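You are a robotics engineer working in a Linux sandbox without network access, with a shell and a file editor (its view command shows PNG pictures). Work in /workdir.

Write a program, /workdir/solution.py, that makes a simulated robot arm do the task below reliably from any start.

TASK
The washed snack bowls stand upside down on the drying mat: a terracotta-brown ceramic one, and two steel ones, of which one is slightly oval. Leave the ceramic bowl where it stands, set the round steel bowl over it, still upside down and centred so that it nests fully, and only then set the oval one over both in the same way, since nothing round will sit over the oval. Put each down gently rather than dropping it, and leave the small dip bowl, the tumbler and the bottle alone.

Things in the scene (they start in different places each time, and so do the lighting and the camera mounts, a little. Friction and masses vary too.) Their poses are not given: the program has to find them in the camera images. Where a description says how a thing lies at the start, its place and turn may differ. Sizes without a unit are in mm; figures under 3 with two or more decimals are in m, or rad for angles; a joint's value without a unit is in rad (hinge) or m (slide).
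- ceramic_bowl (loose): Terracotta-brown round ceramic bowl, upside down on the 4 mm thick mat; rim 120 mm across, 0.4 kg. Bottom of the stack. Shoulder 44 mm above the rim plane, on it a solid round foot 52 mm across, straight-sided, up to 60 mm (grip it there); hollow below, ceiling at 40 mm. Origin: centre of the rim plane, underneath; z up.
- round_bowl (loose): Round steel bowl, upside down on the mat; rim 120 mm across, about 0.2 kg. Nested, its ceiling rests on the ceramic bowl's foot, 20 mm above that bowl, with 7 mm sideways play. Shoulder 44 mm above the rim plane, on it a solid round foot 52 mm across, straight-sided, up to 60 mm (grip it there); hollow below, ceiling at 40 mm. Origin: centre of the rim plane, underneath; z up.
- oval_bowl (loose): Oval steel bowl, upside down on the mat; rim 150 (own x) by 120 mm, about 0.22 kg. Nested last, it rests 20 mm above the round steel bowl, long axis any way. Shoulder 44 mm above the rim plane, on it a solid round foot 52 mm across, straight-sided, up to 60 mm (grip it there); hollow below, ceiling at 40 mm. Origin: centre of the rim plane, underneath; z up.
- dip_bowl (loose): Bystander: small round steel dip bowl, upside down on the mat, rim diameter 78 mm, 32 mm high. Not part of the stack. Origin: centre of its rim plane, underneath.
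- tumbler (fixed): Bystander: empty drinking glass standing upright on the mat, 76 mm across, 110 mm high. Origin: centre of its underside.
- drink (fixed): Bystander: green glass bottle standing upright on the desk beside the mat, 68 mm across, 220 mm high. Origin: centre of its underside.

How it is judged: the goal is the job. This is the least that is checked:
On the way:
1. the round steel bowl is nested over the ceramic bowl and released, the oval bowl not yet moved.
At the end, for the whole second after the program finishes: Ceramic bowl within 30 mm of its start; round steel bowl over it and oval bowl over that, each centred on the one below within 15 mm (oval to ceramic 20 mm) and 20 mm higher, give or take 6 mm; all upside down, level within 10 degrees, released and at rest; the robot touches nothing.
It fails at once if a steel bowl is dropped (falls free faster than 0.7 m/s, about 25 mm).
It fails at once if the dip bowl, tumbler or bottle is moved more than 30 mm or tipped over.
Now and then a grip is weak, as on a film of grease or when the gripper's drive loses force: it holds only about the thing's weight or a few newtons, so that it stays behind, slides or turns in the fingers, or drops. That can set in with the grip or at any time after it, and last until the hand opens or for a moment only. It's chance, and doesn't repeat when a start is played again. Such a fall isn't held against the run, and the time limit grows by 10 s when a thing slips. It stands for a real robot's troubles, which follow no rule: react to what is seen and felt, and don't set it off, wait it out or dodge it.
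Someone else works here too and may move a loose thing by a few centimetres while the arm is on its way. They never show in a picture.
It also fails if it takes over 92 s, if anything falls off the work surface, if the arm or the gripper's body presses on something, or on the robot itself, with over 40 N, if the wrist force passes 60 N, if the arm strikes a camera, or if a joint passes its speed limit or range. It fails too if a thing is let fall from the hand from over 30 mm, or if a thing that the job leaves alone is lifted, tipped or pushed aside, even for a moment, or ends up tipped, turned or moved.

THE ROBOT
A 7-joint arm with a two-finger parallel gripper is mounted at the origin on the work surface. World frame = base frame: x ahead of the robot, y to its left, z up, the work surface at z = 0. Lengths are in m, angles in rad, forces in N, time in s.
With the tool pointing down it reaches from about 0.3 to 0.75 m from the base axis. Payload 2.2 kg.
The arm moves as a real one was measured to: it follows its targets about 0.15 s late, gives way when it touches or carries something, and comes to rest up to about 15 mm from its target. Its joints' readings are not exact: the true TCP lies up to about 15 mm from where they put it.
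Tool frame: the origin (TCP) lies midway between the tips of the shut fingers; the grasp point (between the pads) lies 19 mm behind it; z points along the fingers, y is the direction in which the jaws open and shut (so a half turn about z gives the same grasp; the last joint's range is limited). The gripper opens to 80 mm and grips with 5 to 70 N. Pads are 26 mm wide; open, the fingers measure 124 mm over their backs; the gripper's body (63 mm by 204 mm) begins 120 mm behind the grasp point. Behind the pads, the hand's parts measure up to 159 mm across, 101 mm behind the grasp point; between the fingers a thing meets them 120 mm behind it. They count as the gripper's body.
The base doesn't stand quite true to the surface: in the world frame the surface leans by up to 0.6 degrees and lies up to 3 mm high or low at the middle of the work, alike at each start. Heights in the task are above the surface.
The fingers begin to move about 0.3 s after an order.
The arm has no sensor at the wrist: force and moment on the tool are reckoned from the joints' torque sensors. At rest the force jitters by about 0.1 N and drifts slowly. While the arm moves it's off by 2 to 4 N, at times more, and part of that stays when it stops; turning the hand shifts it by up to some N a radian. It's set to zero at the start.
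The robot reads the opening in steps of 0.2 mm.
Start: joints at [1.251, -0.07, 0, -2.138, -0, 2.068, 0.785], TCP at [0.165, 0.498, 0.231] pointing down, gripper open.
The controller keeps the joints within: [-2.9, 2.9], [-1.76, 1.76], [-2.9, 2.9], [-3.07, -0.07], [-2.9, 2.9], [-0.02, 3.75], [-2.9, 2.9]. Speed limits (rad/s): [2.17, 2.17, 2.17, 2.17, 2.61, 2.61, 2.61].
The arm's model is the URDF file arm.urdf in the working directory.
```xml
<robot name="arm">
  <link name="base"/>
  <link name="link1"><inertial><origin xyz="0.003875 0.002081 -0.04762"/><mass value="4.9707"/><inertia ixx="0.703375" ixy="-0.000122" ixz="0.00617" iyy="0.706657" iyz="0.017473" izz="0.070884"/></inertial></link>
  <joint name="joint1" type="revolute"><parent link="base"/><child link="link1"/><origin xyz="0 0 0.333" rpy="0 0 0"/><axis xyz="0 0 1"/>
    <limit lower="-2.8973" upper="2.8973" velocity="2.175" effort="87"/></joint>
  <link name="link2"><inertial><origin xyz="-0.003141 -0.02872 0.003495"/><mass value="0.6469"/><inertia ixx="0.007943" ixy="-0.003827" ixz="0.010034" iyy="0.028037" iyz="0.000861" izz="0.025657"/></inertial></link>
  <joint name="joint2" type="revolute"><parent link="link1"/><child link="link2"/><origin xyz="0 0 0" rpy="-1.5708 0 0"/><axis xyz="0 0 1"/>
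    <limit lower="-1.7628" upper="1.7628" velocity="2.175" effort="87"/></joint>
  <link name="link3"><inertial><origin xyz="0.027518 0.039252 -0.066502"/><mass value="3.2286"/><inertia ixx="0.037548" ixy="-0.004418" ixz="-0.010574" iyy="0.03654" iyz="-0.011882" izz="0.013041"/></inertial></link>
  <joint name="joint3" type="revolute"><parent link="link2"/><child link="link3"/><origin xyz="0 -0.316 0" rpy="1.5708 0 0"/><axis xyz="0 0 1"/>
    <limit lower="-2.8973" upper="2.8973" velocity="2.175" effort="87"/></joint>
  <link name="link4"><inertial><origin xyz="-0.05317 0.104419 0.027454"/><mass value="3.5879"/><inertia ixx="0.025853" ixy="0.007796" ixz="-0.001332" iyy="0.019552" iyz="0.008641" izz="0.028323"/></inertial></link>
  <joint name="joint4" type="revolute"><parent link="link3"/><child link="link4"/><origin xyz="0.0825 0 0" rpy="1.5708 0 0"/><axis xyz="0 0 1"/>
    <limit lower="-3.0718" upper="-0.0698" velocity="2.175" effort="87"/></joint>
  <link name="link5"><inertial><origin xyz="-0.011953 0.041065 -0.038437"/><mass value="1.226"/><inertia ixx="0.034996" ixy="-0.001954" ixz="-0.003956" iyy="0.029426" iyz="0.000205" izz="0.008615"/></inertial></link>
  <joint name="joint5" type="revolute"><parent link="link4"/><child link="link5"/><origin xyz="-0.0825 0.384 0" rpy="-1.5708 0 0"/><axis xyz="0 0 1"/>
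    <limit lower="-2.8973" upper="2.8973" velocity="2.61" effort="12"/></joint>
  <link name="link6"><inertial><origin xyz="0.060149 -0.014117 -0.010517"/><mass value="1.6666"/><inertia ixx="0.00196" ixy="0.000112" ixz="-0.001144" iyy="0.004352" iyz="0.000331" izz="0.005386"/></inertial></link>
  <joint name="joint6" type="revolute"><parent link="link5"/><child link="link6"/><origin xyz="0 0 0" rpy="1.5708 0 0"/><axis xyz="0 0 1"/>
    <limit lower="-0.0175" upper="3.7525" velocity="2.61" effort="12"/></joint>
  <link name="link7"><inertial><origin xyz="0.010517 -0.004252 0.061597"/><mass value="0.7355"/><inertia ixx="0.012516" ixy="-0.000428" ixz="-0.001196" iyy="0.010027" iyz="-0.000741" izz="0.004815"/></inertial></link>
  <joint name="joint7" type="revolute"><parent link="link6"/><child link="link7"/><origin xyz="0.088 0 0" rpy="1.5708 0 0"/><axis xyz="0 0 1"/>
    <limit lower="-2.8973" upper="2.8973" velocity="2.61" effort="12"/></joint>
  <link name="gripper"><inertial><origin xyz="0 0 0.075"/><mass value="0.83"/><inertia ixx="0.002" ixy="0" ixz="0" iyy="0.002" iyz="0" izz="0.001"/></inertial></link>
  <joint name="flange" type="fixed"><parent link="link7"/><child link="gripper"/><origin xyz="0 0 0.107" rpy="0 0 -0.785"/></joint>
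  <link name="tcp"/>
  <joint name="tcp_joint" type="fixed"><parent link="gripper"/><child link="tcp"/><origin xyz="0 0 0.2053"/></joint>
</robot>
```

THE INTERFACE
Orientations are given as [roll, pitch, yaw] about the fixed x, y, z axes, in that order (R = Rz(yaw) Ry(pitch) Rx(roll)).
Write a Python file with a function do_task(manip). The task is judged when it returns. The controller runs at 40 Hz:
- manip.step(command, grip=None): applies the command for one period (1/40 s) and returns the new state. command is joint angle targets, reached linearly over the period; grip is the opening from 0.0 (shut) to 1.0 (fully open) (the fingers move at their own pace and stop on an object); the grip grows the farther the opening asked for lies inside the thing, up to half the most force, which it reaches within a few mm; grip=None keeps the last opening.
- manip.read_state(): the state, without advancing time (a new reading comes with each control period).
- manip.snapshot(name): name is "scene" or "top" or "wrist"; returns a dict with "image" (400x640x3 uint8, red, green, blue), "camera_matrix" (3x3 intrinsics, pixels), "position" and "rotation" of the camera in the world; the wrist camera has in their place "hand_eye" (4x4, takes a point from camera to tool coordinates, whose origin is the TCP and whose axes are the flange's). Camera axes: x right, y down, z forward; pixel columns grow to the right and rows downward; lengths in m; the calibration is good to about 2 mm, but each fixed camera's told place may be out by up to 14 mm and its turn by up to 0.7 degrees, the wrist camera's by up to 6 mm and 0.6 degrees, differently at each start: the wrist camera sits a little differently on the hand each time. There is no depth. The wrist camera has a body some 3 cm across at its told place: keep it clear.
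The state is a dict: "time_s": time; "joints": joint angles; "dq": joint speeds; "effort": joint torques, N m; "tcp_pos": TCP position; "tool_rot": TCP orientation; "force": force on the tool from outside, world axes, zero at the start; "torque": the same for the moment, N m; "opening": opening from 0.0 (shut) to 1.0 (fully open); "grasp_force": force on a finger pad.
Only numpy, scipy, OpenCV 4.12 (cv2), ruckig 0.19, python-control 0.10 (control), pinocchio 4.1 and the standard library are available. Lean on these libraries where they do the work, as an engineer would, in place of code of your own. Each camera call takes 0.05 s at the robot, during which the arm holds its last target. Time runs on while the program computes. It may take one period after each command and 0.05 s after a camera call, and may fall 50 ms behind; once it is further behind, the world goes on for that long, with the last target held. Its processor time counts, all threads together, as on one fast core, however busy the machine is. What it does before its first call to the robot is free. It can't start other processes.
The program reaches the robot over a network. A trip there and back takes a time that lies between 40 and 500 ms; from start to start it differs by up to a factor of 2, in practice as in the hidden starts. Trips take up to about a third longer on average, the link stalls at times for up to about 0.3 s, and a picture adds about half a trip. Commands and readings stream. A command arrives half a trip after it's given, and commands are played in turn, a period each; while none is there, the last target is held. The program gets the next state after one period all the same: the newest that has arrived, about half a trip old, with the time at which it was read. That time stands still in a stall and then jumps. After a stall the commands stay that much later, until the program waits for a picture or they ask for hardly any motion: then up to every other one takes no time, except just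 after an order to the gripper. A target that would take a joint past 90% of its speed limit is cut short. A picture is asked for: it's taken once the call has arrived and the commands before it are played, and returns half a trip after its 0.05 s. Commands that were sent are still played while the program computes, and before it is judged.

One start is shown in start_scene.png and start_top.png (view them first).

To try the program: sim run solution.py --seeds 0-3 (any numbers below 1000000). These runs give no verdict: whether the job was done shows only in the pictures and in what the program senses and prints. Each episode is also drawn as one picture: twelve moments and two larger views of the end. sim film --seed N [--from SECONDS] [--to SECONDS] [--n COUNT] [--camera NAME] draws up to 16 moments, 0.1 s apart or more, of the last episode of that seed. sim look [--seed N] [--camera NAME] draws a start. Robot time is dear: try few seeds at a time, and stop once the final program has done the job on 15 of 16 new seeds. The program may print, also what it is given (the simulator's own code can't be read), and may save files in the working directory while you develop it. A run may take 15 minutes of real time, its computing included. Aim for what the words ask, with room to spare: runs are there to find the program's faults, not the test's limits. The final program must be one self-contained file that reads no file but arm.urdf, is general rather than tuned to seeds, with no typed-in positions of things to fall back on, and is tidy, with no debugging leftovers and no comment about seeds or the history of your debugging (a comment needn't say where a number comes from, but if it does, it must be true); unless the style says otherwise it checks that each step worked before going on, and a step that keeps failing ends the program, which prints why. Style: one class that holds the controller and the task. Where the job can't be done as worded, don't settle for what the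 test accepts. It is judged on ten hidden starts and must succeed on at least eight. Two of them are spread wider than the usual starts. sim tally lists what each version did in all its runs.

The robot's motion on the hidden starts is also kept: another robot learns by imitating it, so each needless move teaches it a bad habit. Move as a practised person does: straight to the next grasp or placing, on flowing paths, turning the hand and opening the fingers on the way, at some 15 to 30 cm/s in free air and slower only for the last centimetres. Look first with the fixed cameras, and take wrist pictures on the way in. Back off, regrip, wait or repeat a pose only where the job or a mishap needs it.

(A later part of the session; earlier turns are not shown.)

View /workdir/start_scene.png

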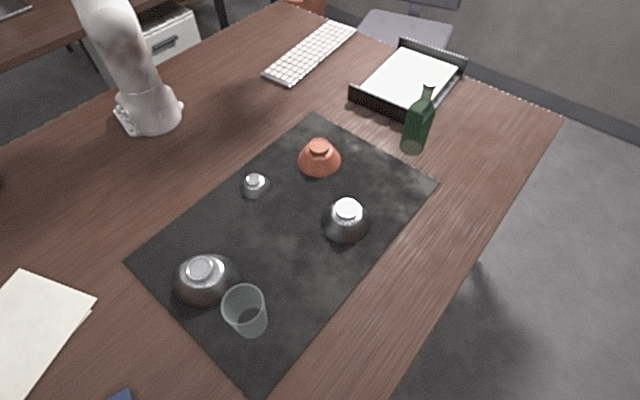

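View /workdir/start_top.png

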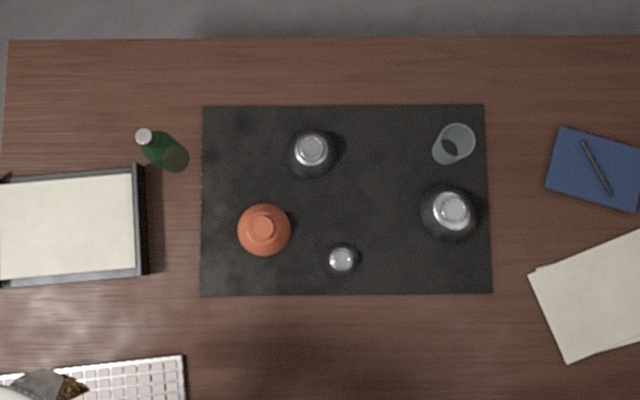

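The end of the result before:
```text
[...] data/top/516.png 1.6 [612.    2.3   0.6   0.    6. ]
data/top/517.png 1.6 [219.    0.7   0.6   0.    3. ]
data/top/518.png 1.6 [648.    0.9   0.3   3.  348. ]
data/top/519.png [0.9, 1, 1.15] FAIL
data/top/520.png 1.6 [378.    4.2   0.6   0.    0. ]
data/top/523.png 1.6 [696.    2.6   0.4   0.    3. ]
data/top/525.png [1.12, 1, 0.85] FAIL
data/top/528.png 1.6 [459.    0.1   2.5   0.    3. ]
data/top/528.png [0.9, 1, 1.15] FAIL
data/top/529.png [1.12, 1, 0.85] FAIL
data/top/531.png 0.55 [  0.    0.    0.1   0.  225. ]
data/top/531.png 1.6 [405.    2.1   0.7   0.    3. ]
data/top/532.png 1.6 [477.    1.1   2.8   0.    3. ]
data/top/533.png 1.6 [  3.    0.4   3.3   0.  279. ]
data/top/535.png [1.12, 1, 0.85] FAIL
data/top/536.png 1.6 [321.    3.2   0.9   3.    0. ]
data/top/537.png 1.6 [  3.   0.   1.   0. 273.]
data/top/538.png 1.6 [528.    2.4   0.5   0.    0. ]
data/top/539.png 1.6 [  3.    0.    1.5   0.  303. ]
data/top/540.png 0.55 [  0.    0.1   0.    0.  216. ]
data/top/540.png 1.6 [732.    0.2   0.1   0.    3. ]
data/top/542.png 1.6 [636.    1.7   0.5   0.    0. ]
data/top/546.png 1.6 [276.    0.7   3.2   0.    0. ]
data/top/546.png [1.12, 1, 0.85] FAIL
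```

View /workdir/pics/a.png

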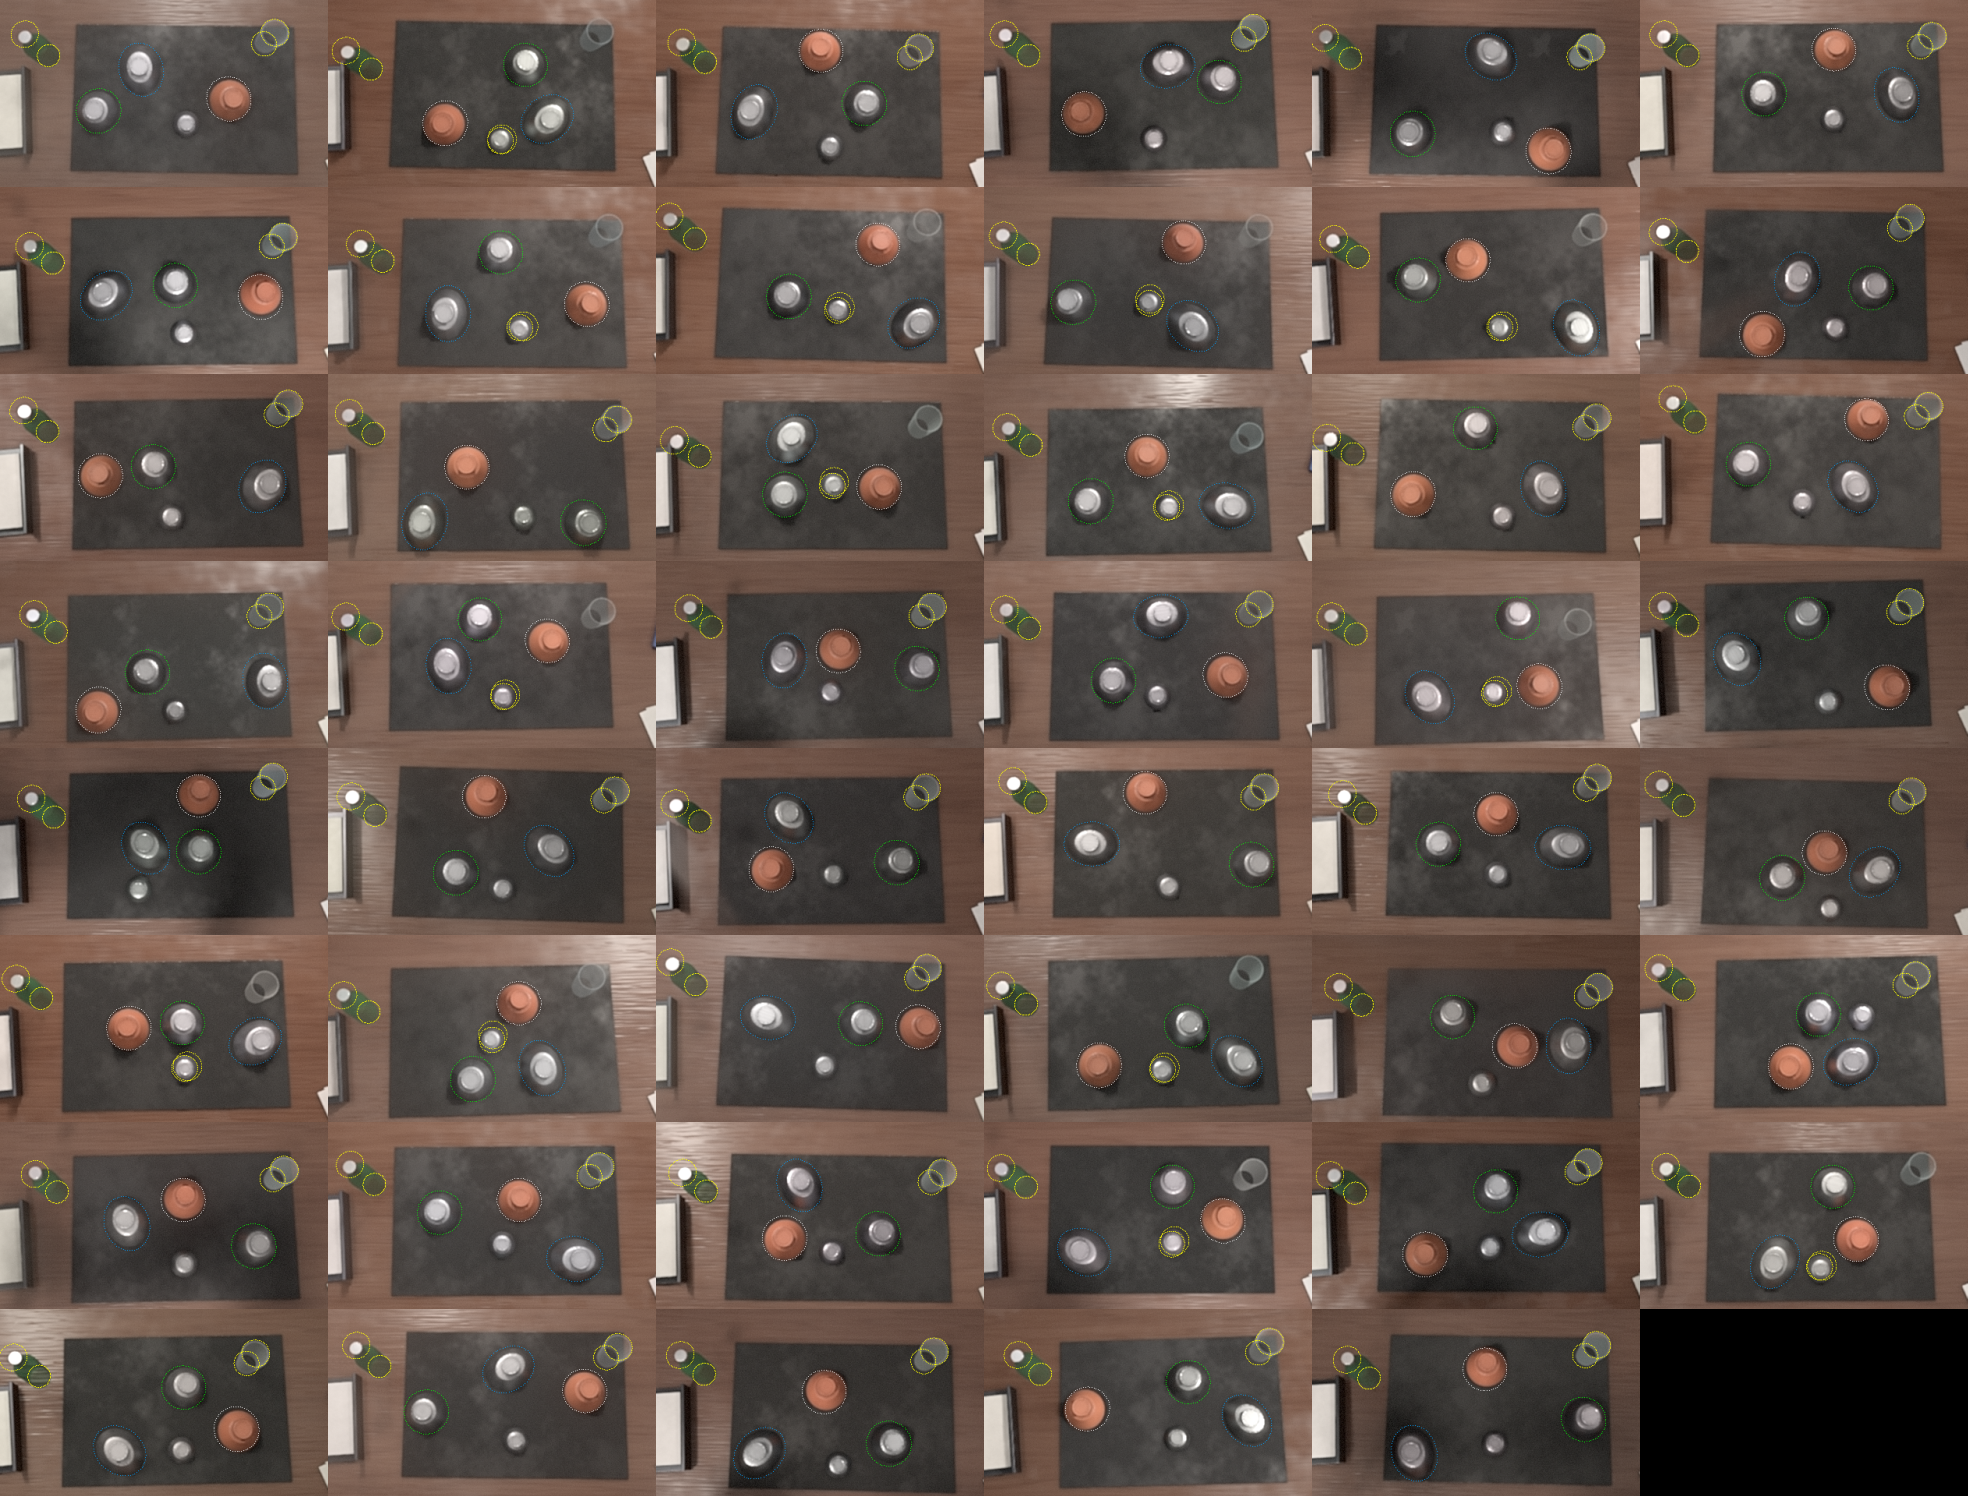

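```bash
cd /workdir; sed 's/^            if contrast > 15 and/            print("   ",places[row,col,:2]*1e3,round(contrast),round(width*1e3),round(length*1e3))\n&/' solution.py > dev/sv.py; python3 - <<'E'
import sys;sys.path.insert(0,'dev')
from off import *
import sv
d=pickle.load(open('data/s2.pkl','rb'));d['top']['position']=[.4,.068,1.187];d['top']['rotation']=[-2.998,0,-1.571];c=d['top'];sv.TRIES=1;L=[]
for s,g in[(507,1),(505,[1.12,1,.85]),(519,[.9,1,1.15]),(525,[1.12,1,.85]),(528,[.9,1,1.15]),(546,[1.12,1,.85])]:
    print(s);c['image']=np.clip(cv2.imread(f'data/top/{s}.png')[...,::-1]*np.array(g,float),0,255).astype(np.uint8);L.append(cv2.resize(c['image'][90:320,190:520],None,fx=2,fy=2))
    try:sv.BowlStacker(Fake(d)).survey()
    except RuntimeError:pass
cv2.imwrite('pics/a.png',np.vstack([np.hstack(L[:3]),np.hstack(L[3:])])[...,::-1])
E
```

View /workdir/pics/a.png

```text
507
    [200. 379.] 92 30 242
    [548. 112.] 92 66 73
    [ 380. -443.] 82 160 239
    [ 254. -488.] 78 160 239
    [590. 499.] 70 116 241
    [446. 487.] 68 117 243
505
    [575. 169.] 58 65 73
    [ 371. -461.] 49 139 241
    [ 608. -506.] 45 93 174
    [587. 490.] 43 129 241
    [443. 478.] 39 129 241
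    [ 407. -560.] 35 94 170
519
    [524. 100.] 48 66 71
    [ 509. -248.] 42 65 74
525
    [ 377. -431.] 52 172 243
    [ 254. -482.] 51 171 241
    [545. -53.] 43 72 74
    [ 605. -473.] 41 130 178
    [ 428. -560.] 40 155 212
    [440. 493.] 39 108 238
528
    [572. 220.] 78 66 91
    [449. 493.] 57 113 239
    [587. 505.] 53 112 236
    [ 383. -437.] 51 165 243
    [ 254. -485.] 50 166 243
    [200. 385.] 50 35 241
546
    [ 521. -248.] 76 60 86
    [ 371. -455.] 58 142 237
    [ 599. -494.] 53 103 171
    [638. -74.] 49 66 72
    [ 248. -506.] 49 140 216
    [ 410. -557.] 45 65 157
```

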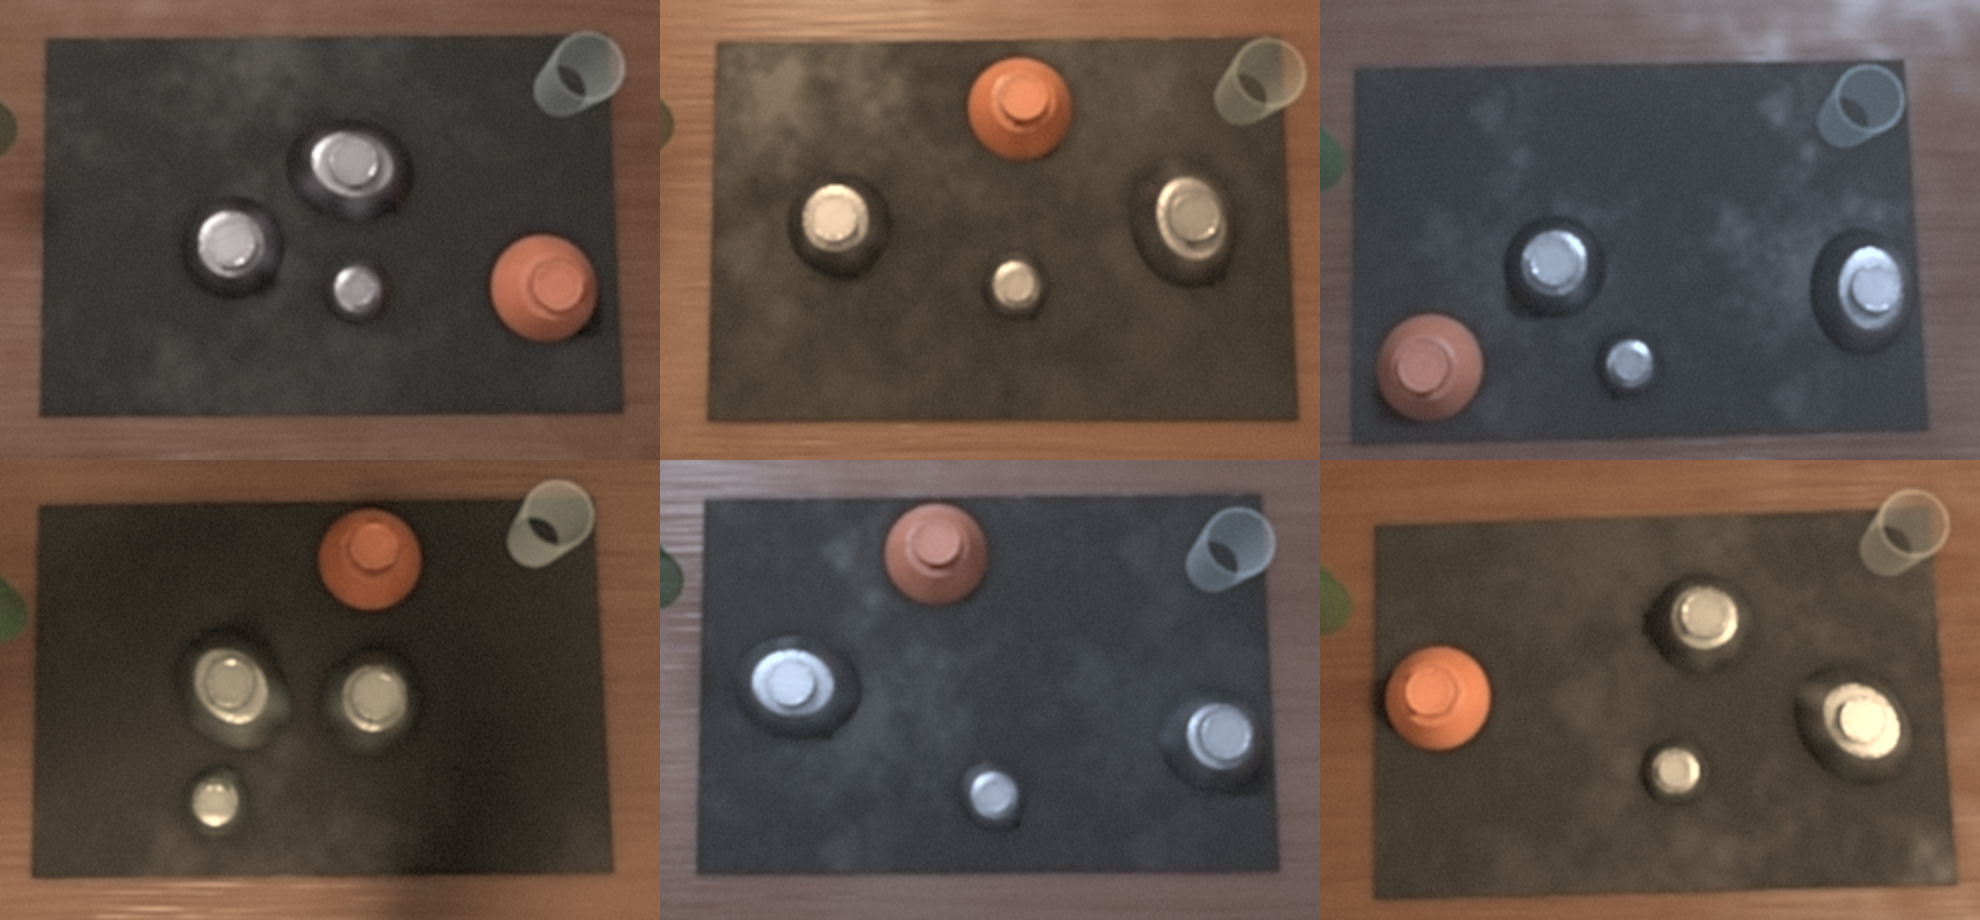

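```bash
cd /workdir; export OPENBLAS_NUM_THREADS=1; PYTHONPATH=dev python3 - <<'E'
from p import patch
patch([
(('        """By how much a whole disc','    def find_bystanders'),'''        """By how much a disc outshines the brightest part of a ring around it (radii in pixels)."""
        radius = np.hypot(*np.mgrid[-outer - 1:outer + 2, -outer - 1:outer + 2])
        plane = cv2.GaussianBlur(plane, (0, 0), 1.2)
        disc = np.float32(radius <= inner)
        return cv2.filter2D(plane, -1, disc / disc.sum()) - cv2.dilate(plane, np.uint8(abs(radius - outer) < 0.6))

    def find_bowls(self, view):
        """The ceramic bowl is a red disc; a steel one is a bright shoulder inside a dark wall."""
        colours, places = self.plan_view(view, MAT)
        _, contrast, _, (col, row) = cv2.minMaxLoc(self.spots(colours[..., 0] - colours[..., 2], 20, 23))
        if contrast < 5:
            return False
        self.bowls["ceramic"] = np.r_[places[row, col, :2], STANDING, 0, 0, 0]

        colours, places = self.plan_view(view, STANDING - 0.01)
        blue, steel = colours[..., 2], []
        score = self.spots(blue, 11, 19)
        for _ in range(8):
            cv2.circle(score, (col, row), 30, 0, -1)
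            _, contrast, _, (col, row) = cv2.minMaxLoc(score)
            if contrast < 5:
                break
            distance = np.linalg.norm(places - places[row, col], axis=2)
            level = 0.38 * np.median(blue[distance < 0.02]) + 0.62 * np.median(blue[abs(distance - 0.054) < 0.003])
            bright = cv2.morphologyEx(np.uint8((blue > level) | (distance < 0.02)), cv2.MORPH_OPEN,
                                      cv2.getStructuringElement(cv2.MORPH_ELLIPSE, (11, 11)))
            labels = cv2.connectedComponents(bright)[1]
            patch = places[labels == labels[row, col]][:, :2]
            spread, axes = np.linalg.eigh(np.cov(patch.T))
            width, length = 4 * np.sqrt(spread)
            if 0.058 < width < 0.09 and length < 0.115:
                steel.append((length, np.r_[patch.mean(axis=0), STANDING, self.bearing(axes[:, 1]), 0, 0]))
            if len(steel) == 2:
                steel.sort(key=lambda found: found[0])
                (short, self.bowls["round"]), (long, self.bowls["oval"]) = steel
                return long > 1.04 * short
        return False

'''),
('''        places = places.reshape(-1, 3) * [1, 1, 0]
        for taken in (*self.bowls.values(), *self.obstacles):
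            places = places[np.linalg.norm(places[:, :2] - taken[:2], axis=1) > 0.09]
''','''        # The dip bowl is as wide as the tumbler: rule it out by its small bright top.
        colours, places = self.plan_view(view, 0.03)
        shine = self.spots(colours[..., 2], 7, 12).ravel()
        places = places.reshape(-1, 3) * [1, 1, 0]
        vacant = np.linalg.norm(places[:, :2] - self.obstacles[0][:2], axis=1) > 0.13
        for bowl in self.bowls.values():
            vacant &= np.linalg.norm(places[:, :2] - bowl[:2], axis=1) > 0.09
        vacant &= np.linalg.norm(places - places[np.argmax(shine * vacant)], axis=1) > 0.07
        places = places[vacant][::2]
'''),
("        places = places[::2]\n",""),
])
E
sed -i 's/^d=pickle/import sv;BowlStacker=sv.BowlStacker\nd=pickle/' dev/tt.py; echo 'R=np.array(sv.R);print(R.min(0),R.max(0))' >> dev/tt.py
sed -e 's/^                return long > /                R.append((short*1e3,long*1e3,100*long\/short,contrast))\n&/' -e 's/^DT =/R=[]\n&/' solution.py > dev/sv.py; python3 dev/tt.py
```

View /workdir/pics/a.png

```text
data/top/500.png 1 FAIL
data/top/500.png 0.55 FAIL
data/top/500.png [1.12, 1, 0.85] FAIL
data/top/500.png [0.9, 1, 1.15] FAIL
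data/top/517.png 1.6 FAIL
data/top/527.png 1 FAIL
data/top/531.png 1.6 FAIL
data/top/539.png 1 FAIL
data/top/539.png 0.55 FAIL
data/top/539.png [1.12, 1, 0.85] FAIL
data/top/539.png [0.9, 1, 1.15] FAIL
data/top/543.png 1 FAIL
data/top/543.png 0.55 FAIL
data/top/543.png [1.12, 1, 0.85] FAIL
data/top/543.png [0.9, 1, 1.15] FAIL
[ 71.4  75.9 100.5  28.5] [ 89.9 105.2 133.9 155. ]
```

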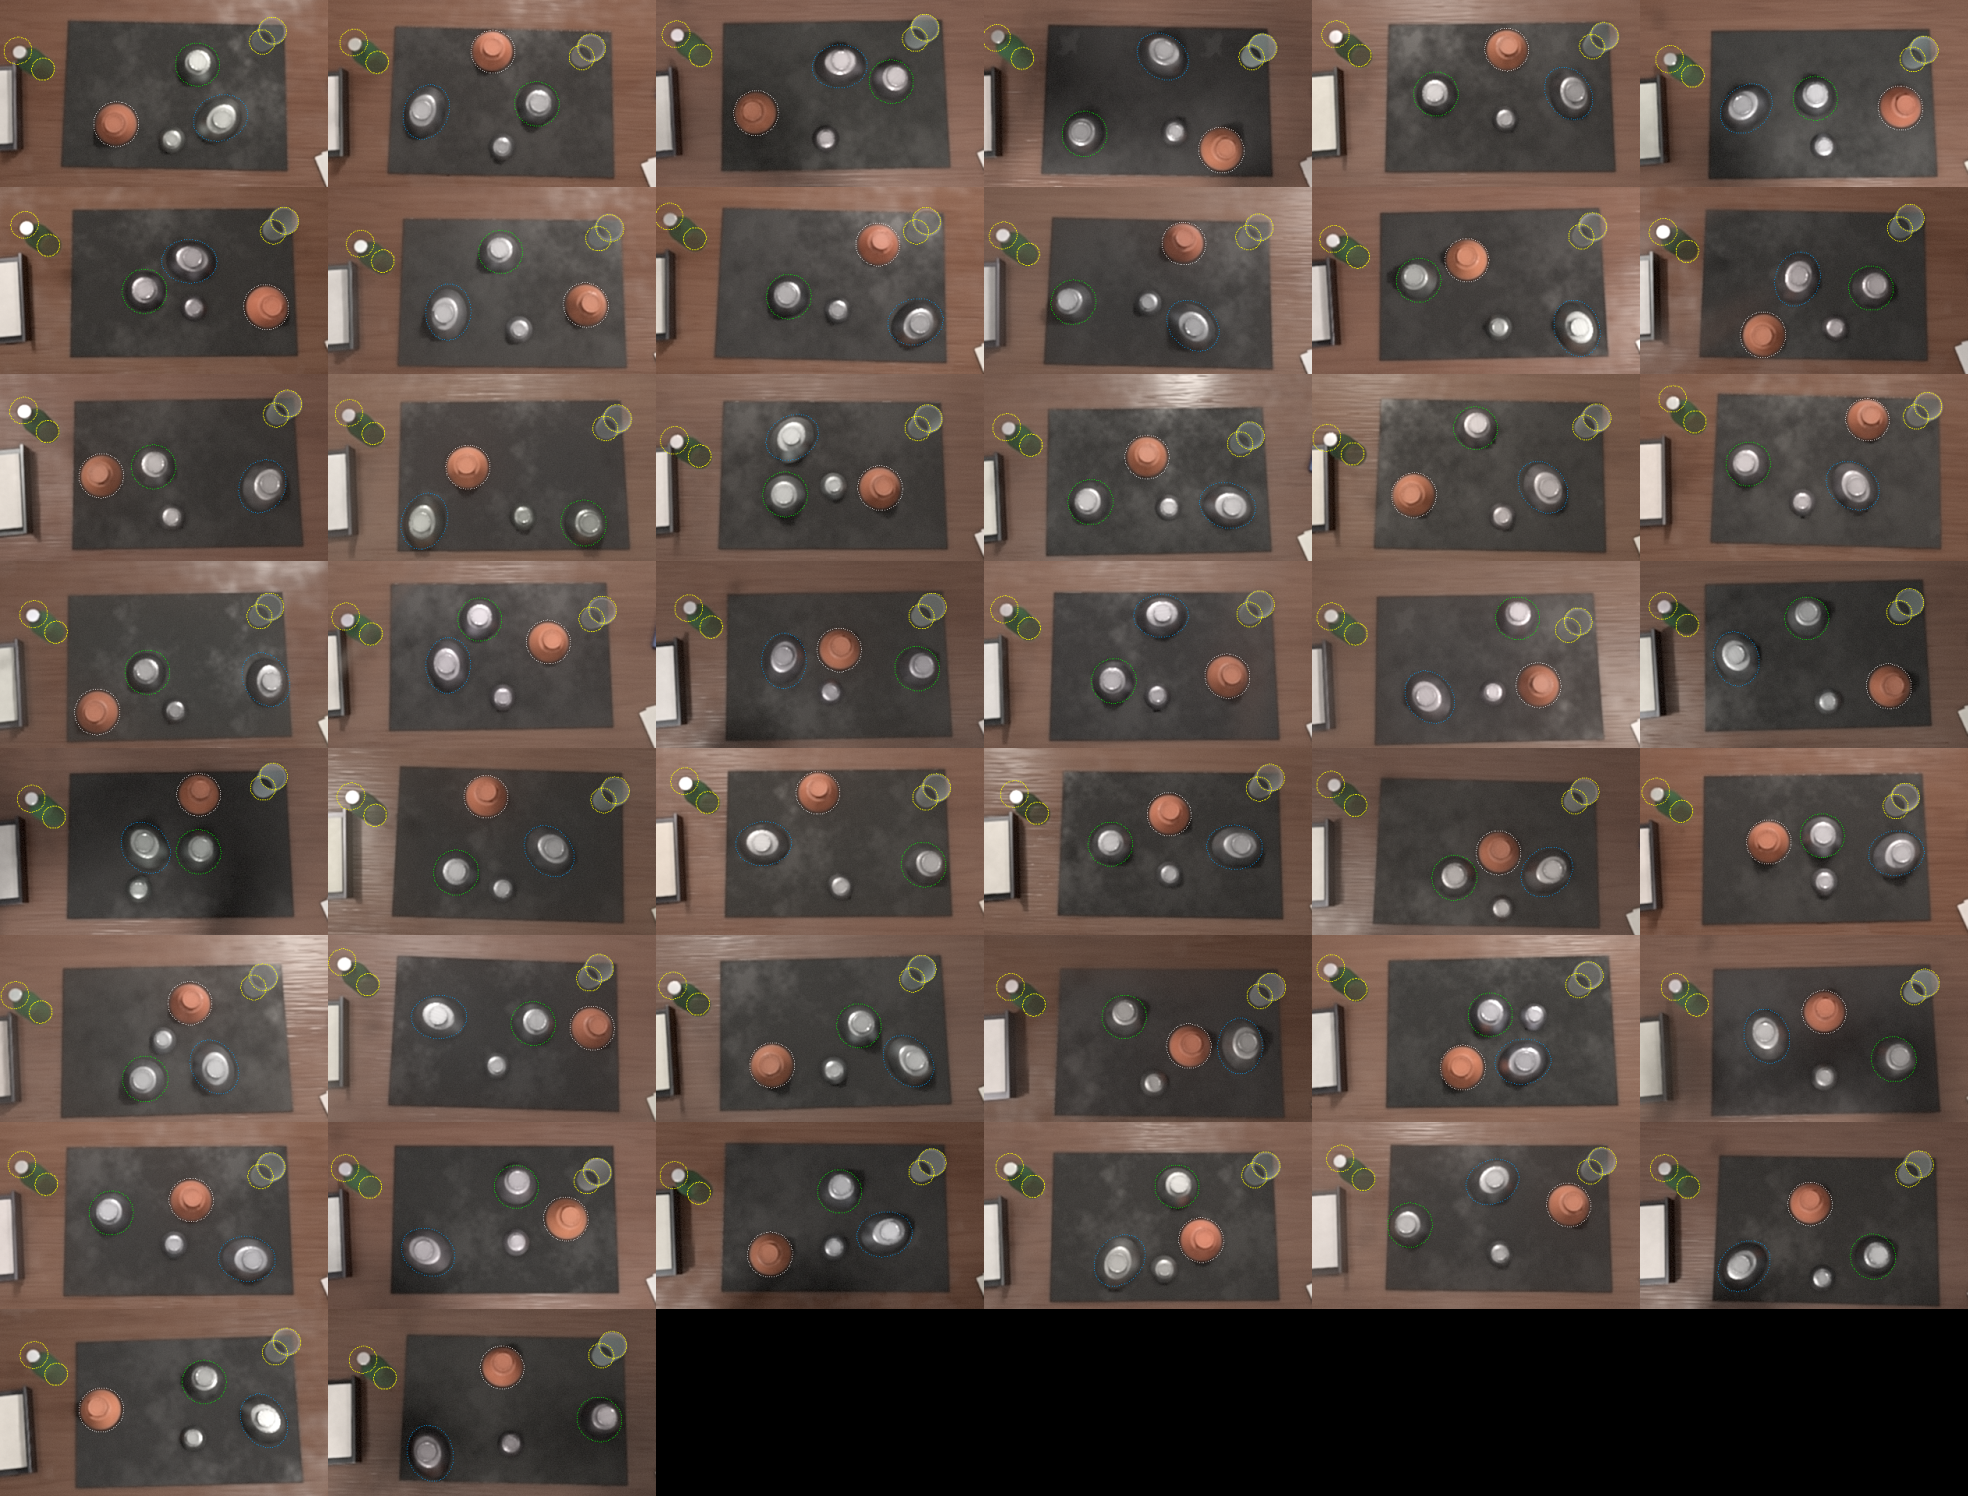

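```bash
cd /workdir; export OPENBLAS_NUM_THREADS=1; PYTHONPATH=dev python3 - <<'E'
from p import patch
patch([
(("            spread, axes = np.linalg.eigh","    def find_bystanders"),'''            width, length = 4 * np.sqrt(np.linalg.eigvalsh(np.cov(patch.T)))
            if 0.058 < width < 0.09 and length < 0.115:
                steel.append(self.ovalness(view, np.r_[patch.mean(axis=0), STANDING]))
            if len(steel) == 2:
                (_, self.bowls["round"]), (_, self.bowls["oval"]) = sorted(steel, key=lambda found: found[0])
                return True
        return False

    def ovalness(self, view, place):
        """How much better an oval rim and shoulder match than round ones, and the oval's best pose."""
        places, yaws = self.grid(place, 0.010, 0.002, [0]), np.arange(12) * np.pi / 12
        circle, oval = (self.rings([(0.060, stretch, -BOWL_HEIGHT, STEP, 1), (0.036, stretch, -FOOT_HEIGHT, STEP, 1)])
                        for stretch in (1, STRETCH["oval"]))
        scores = [self.match(view, oval, np.r_[place, yaw, 0, 0], places).max() for yaw in yaws]
        pose = np.r_[place, yaws[np.argmax(scores)], 0, 0]
        return max(scores) / self.match(view, circle, pose, places).max(), pose

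'''),
])
E
for s in $(seq 548 595); do f=$(sim look --seed $s --camera top | cut -d' ' -f2); mv $f data/top/$s.png; done
sed -e 's/^                return True$/                o=sorted(100*x[0] for x in steel);R.append((*o,o[1]-o[0]))\n&/' -e 's/^            if 0.058 < width/            W.append((contrast,width*1e3,length*1e3))\n&/' -e 's/^DT =/R=[];W=[]\n&/' solution.py > dev/sv.py
sed -i 's/fx=.78,fy=.78/fx=.58,fy=.58/; s/len(L)%6/len(L)%8/; s/k+6\]) for k in range(0,len(L),6)/k+8]) for k in range(0,len(L),8)/' dev/tt.py
echo 'print(np.sort(R[:,2])[:20]);W=np.array(sv.W);print(len(W),W.min(0),W.max(0),np.sort(W[:,1])[:15])' >> dev/tt.py; python3 dev/tt.py
```

View /workdir/pics/a.png

```text
data/top/504.png 0.55 [  0.  232.2 232.    0.    0. ]
data/top/582.png 0.55 [  0.  195.8 195.8   0.    3. ]
[69.3 92.   0.2] [102.4 126.   44.8]
[0.2 1.5 1.5 1.7 1.8 1.9 2.  2.5 2.7 2.7 2.8 2.9 2.9 3.  4.4 4.8 5.  5.4 5.8 6. ]
1013 [28.3 48.2 51.9] [160.1  79.5 107.7] [48.2 48.2 48.2 48.2 49.7 49.7 49.7 49.7 49.7 49.7 49.8 50.1 50.3 50.3 50.3]
```

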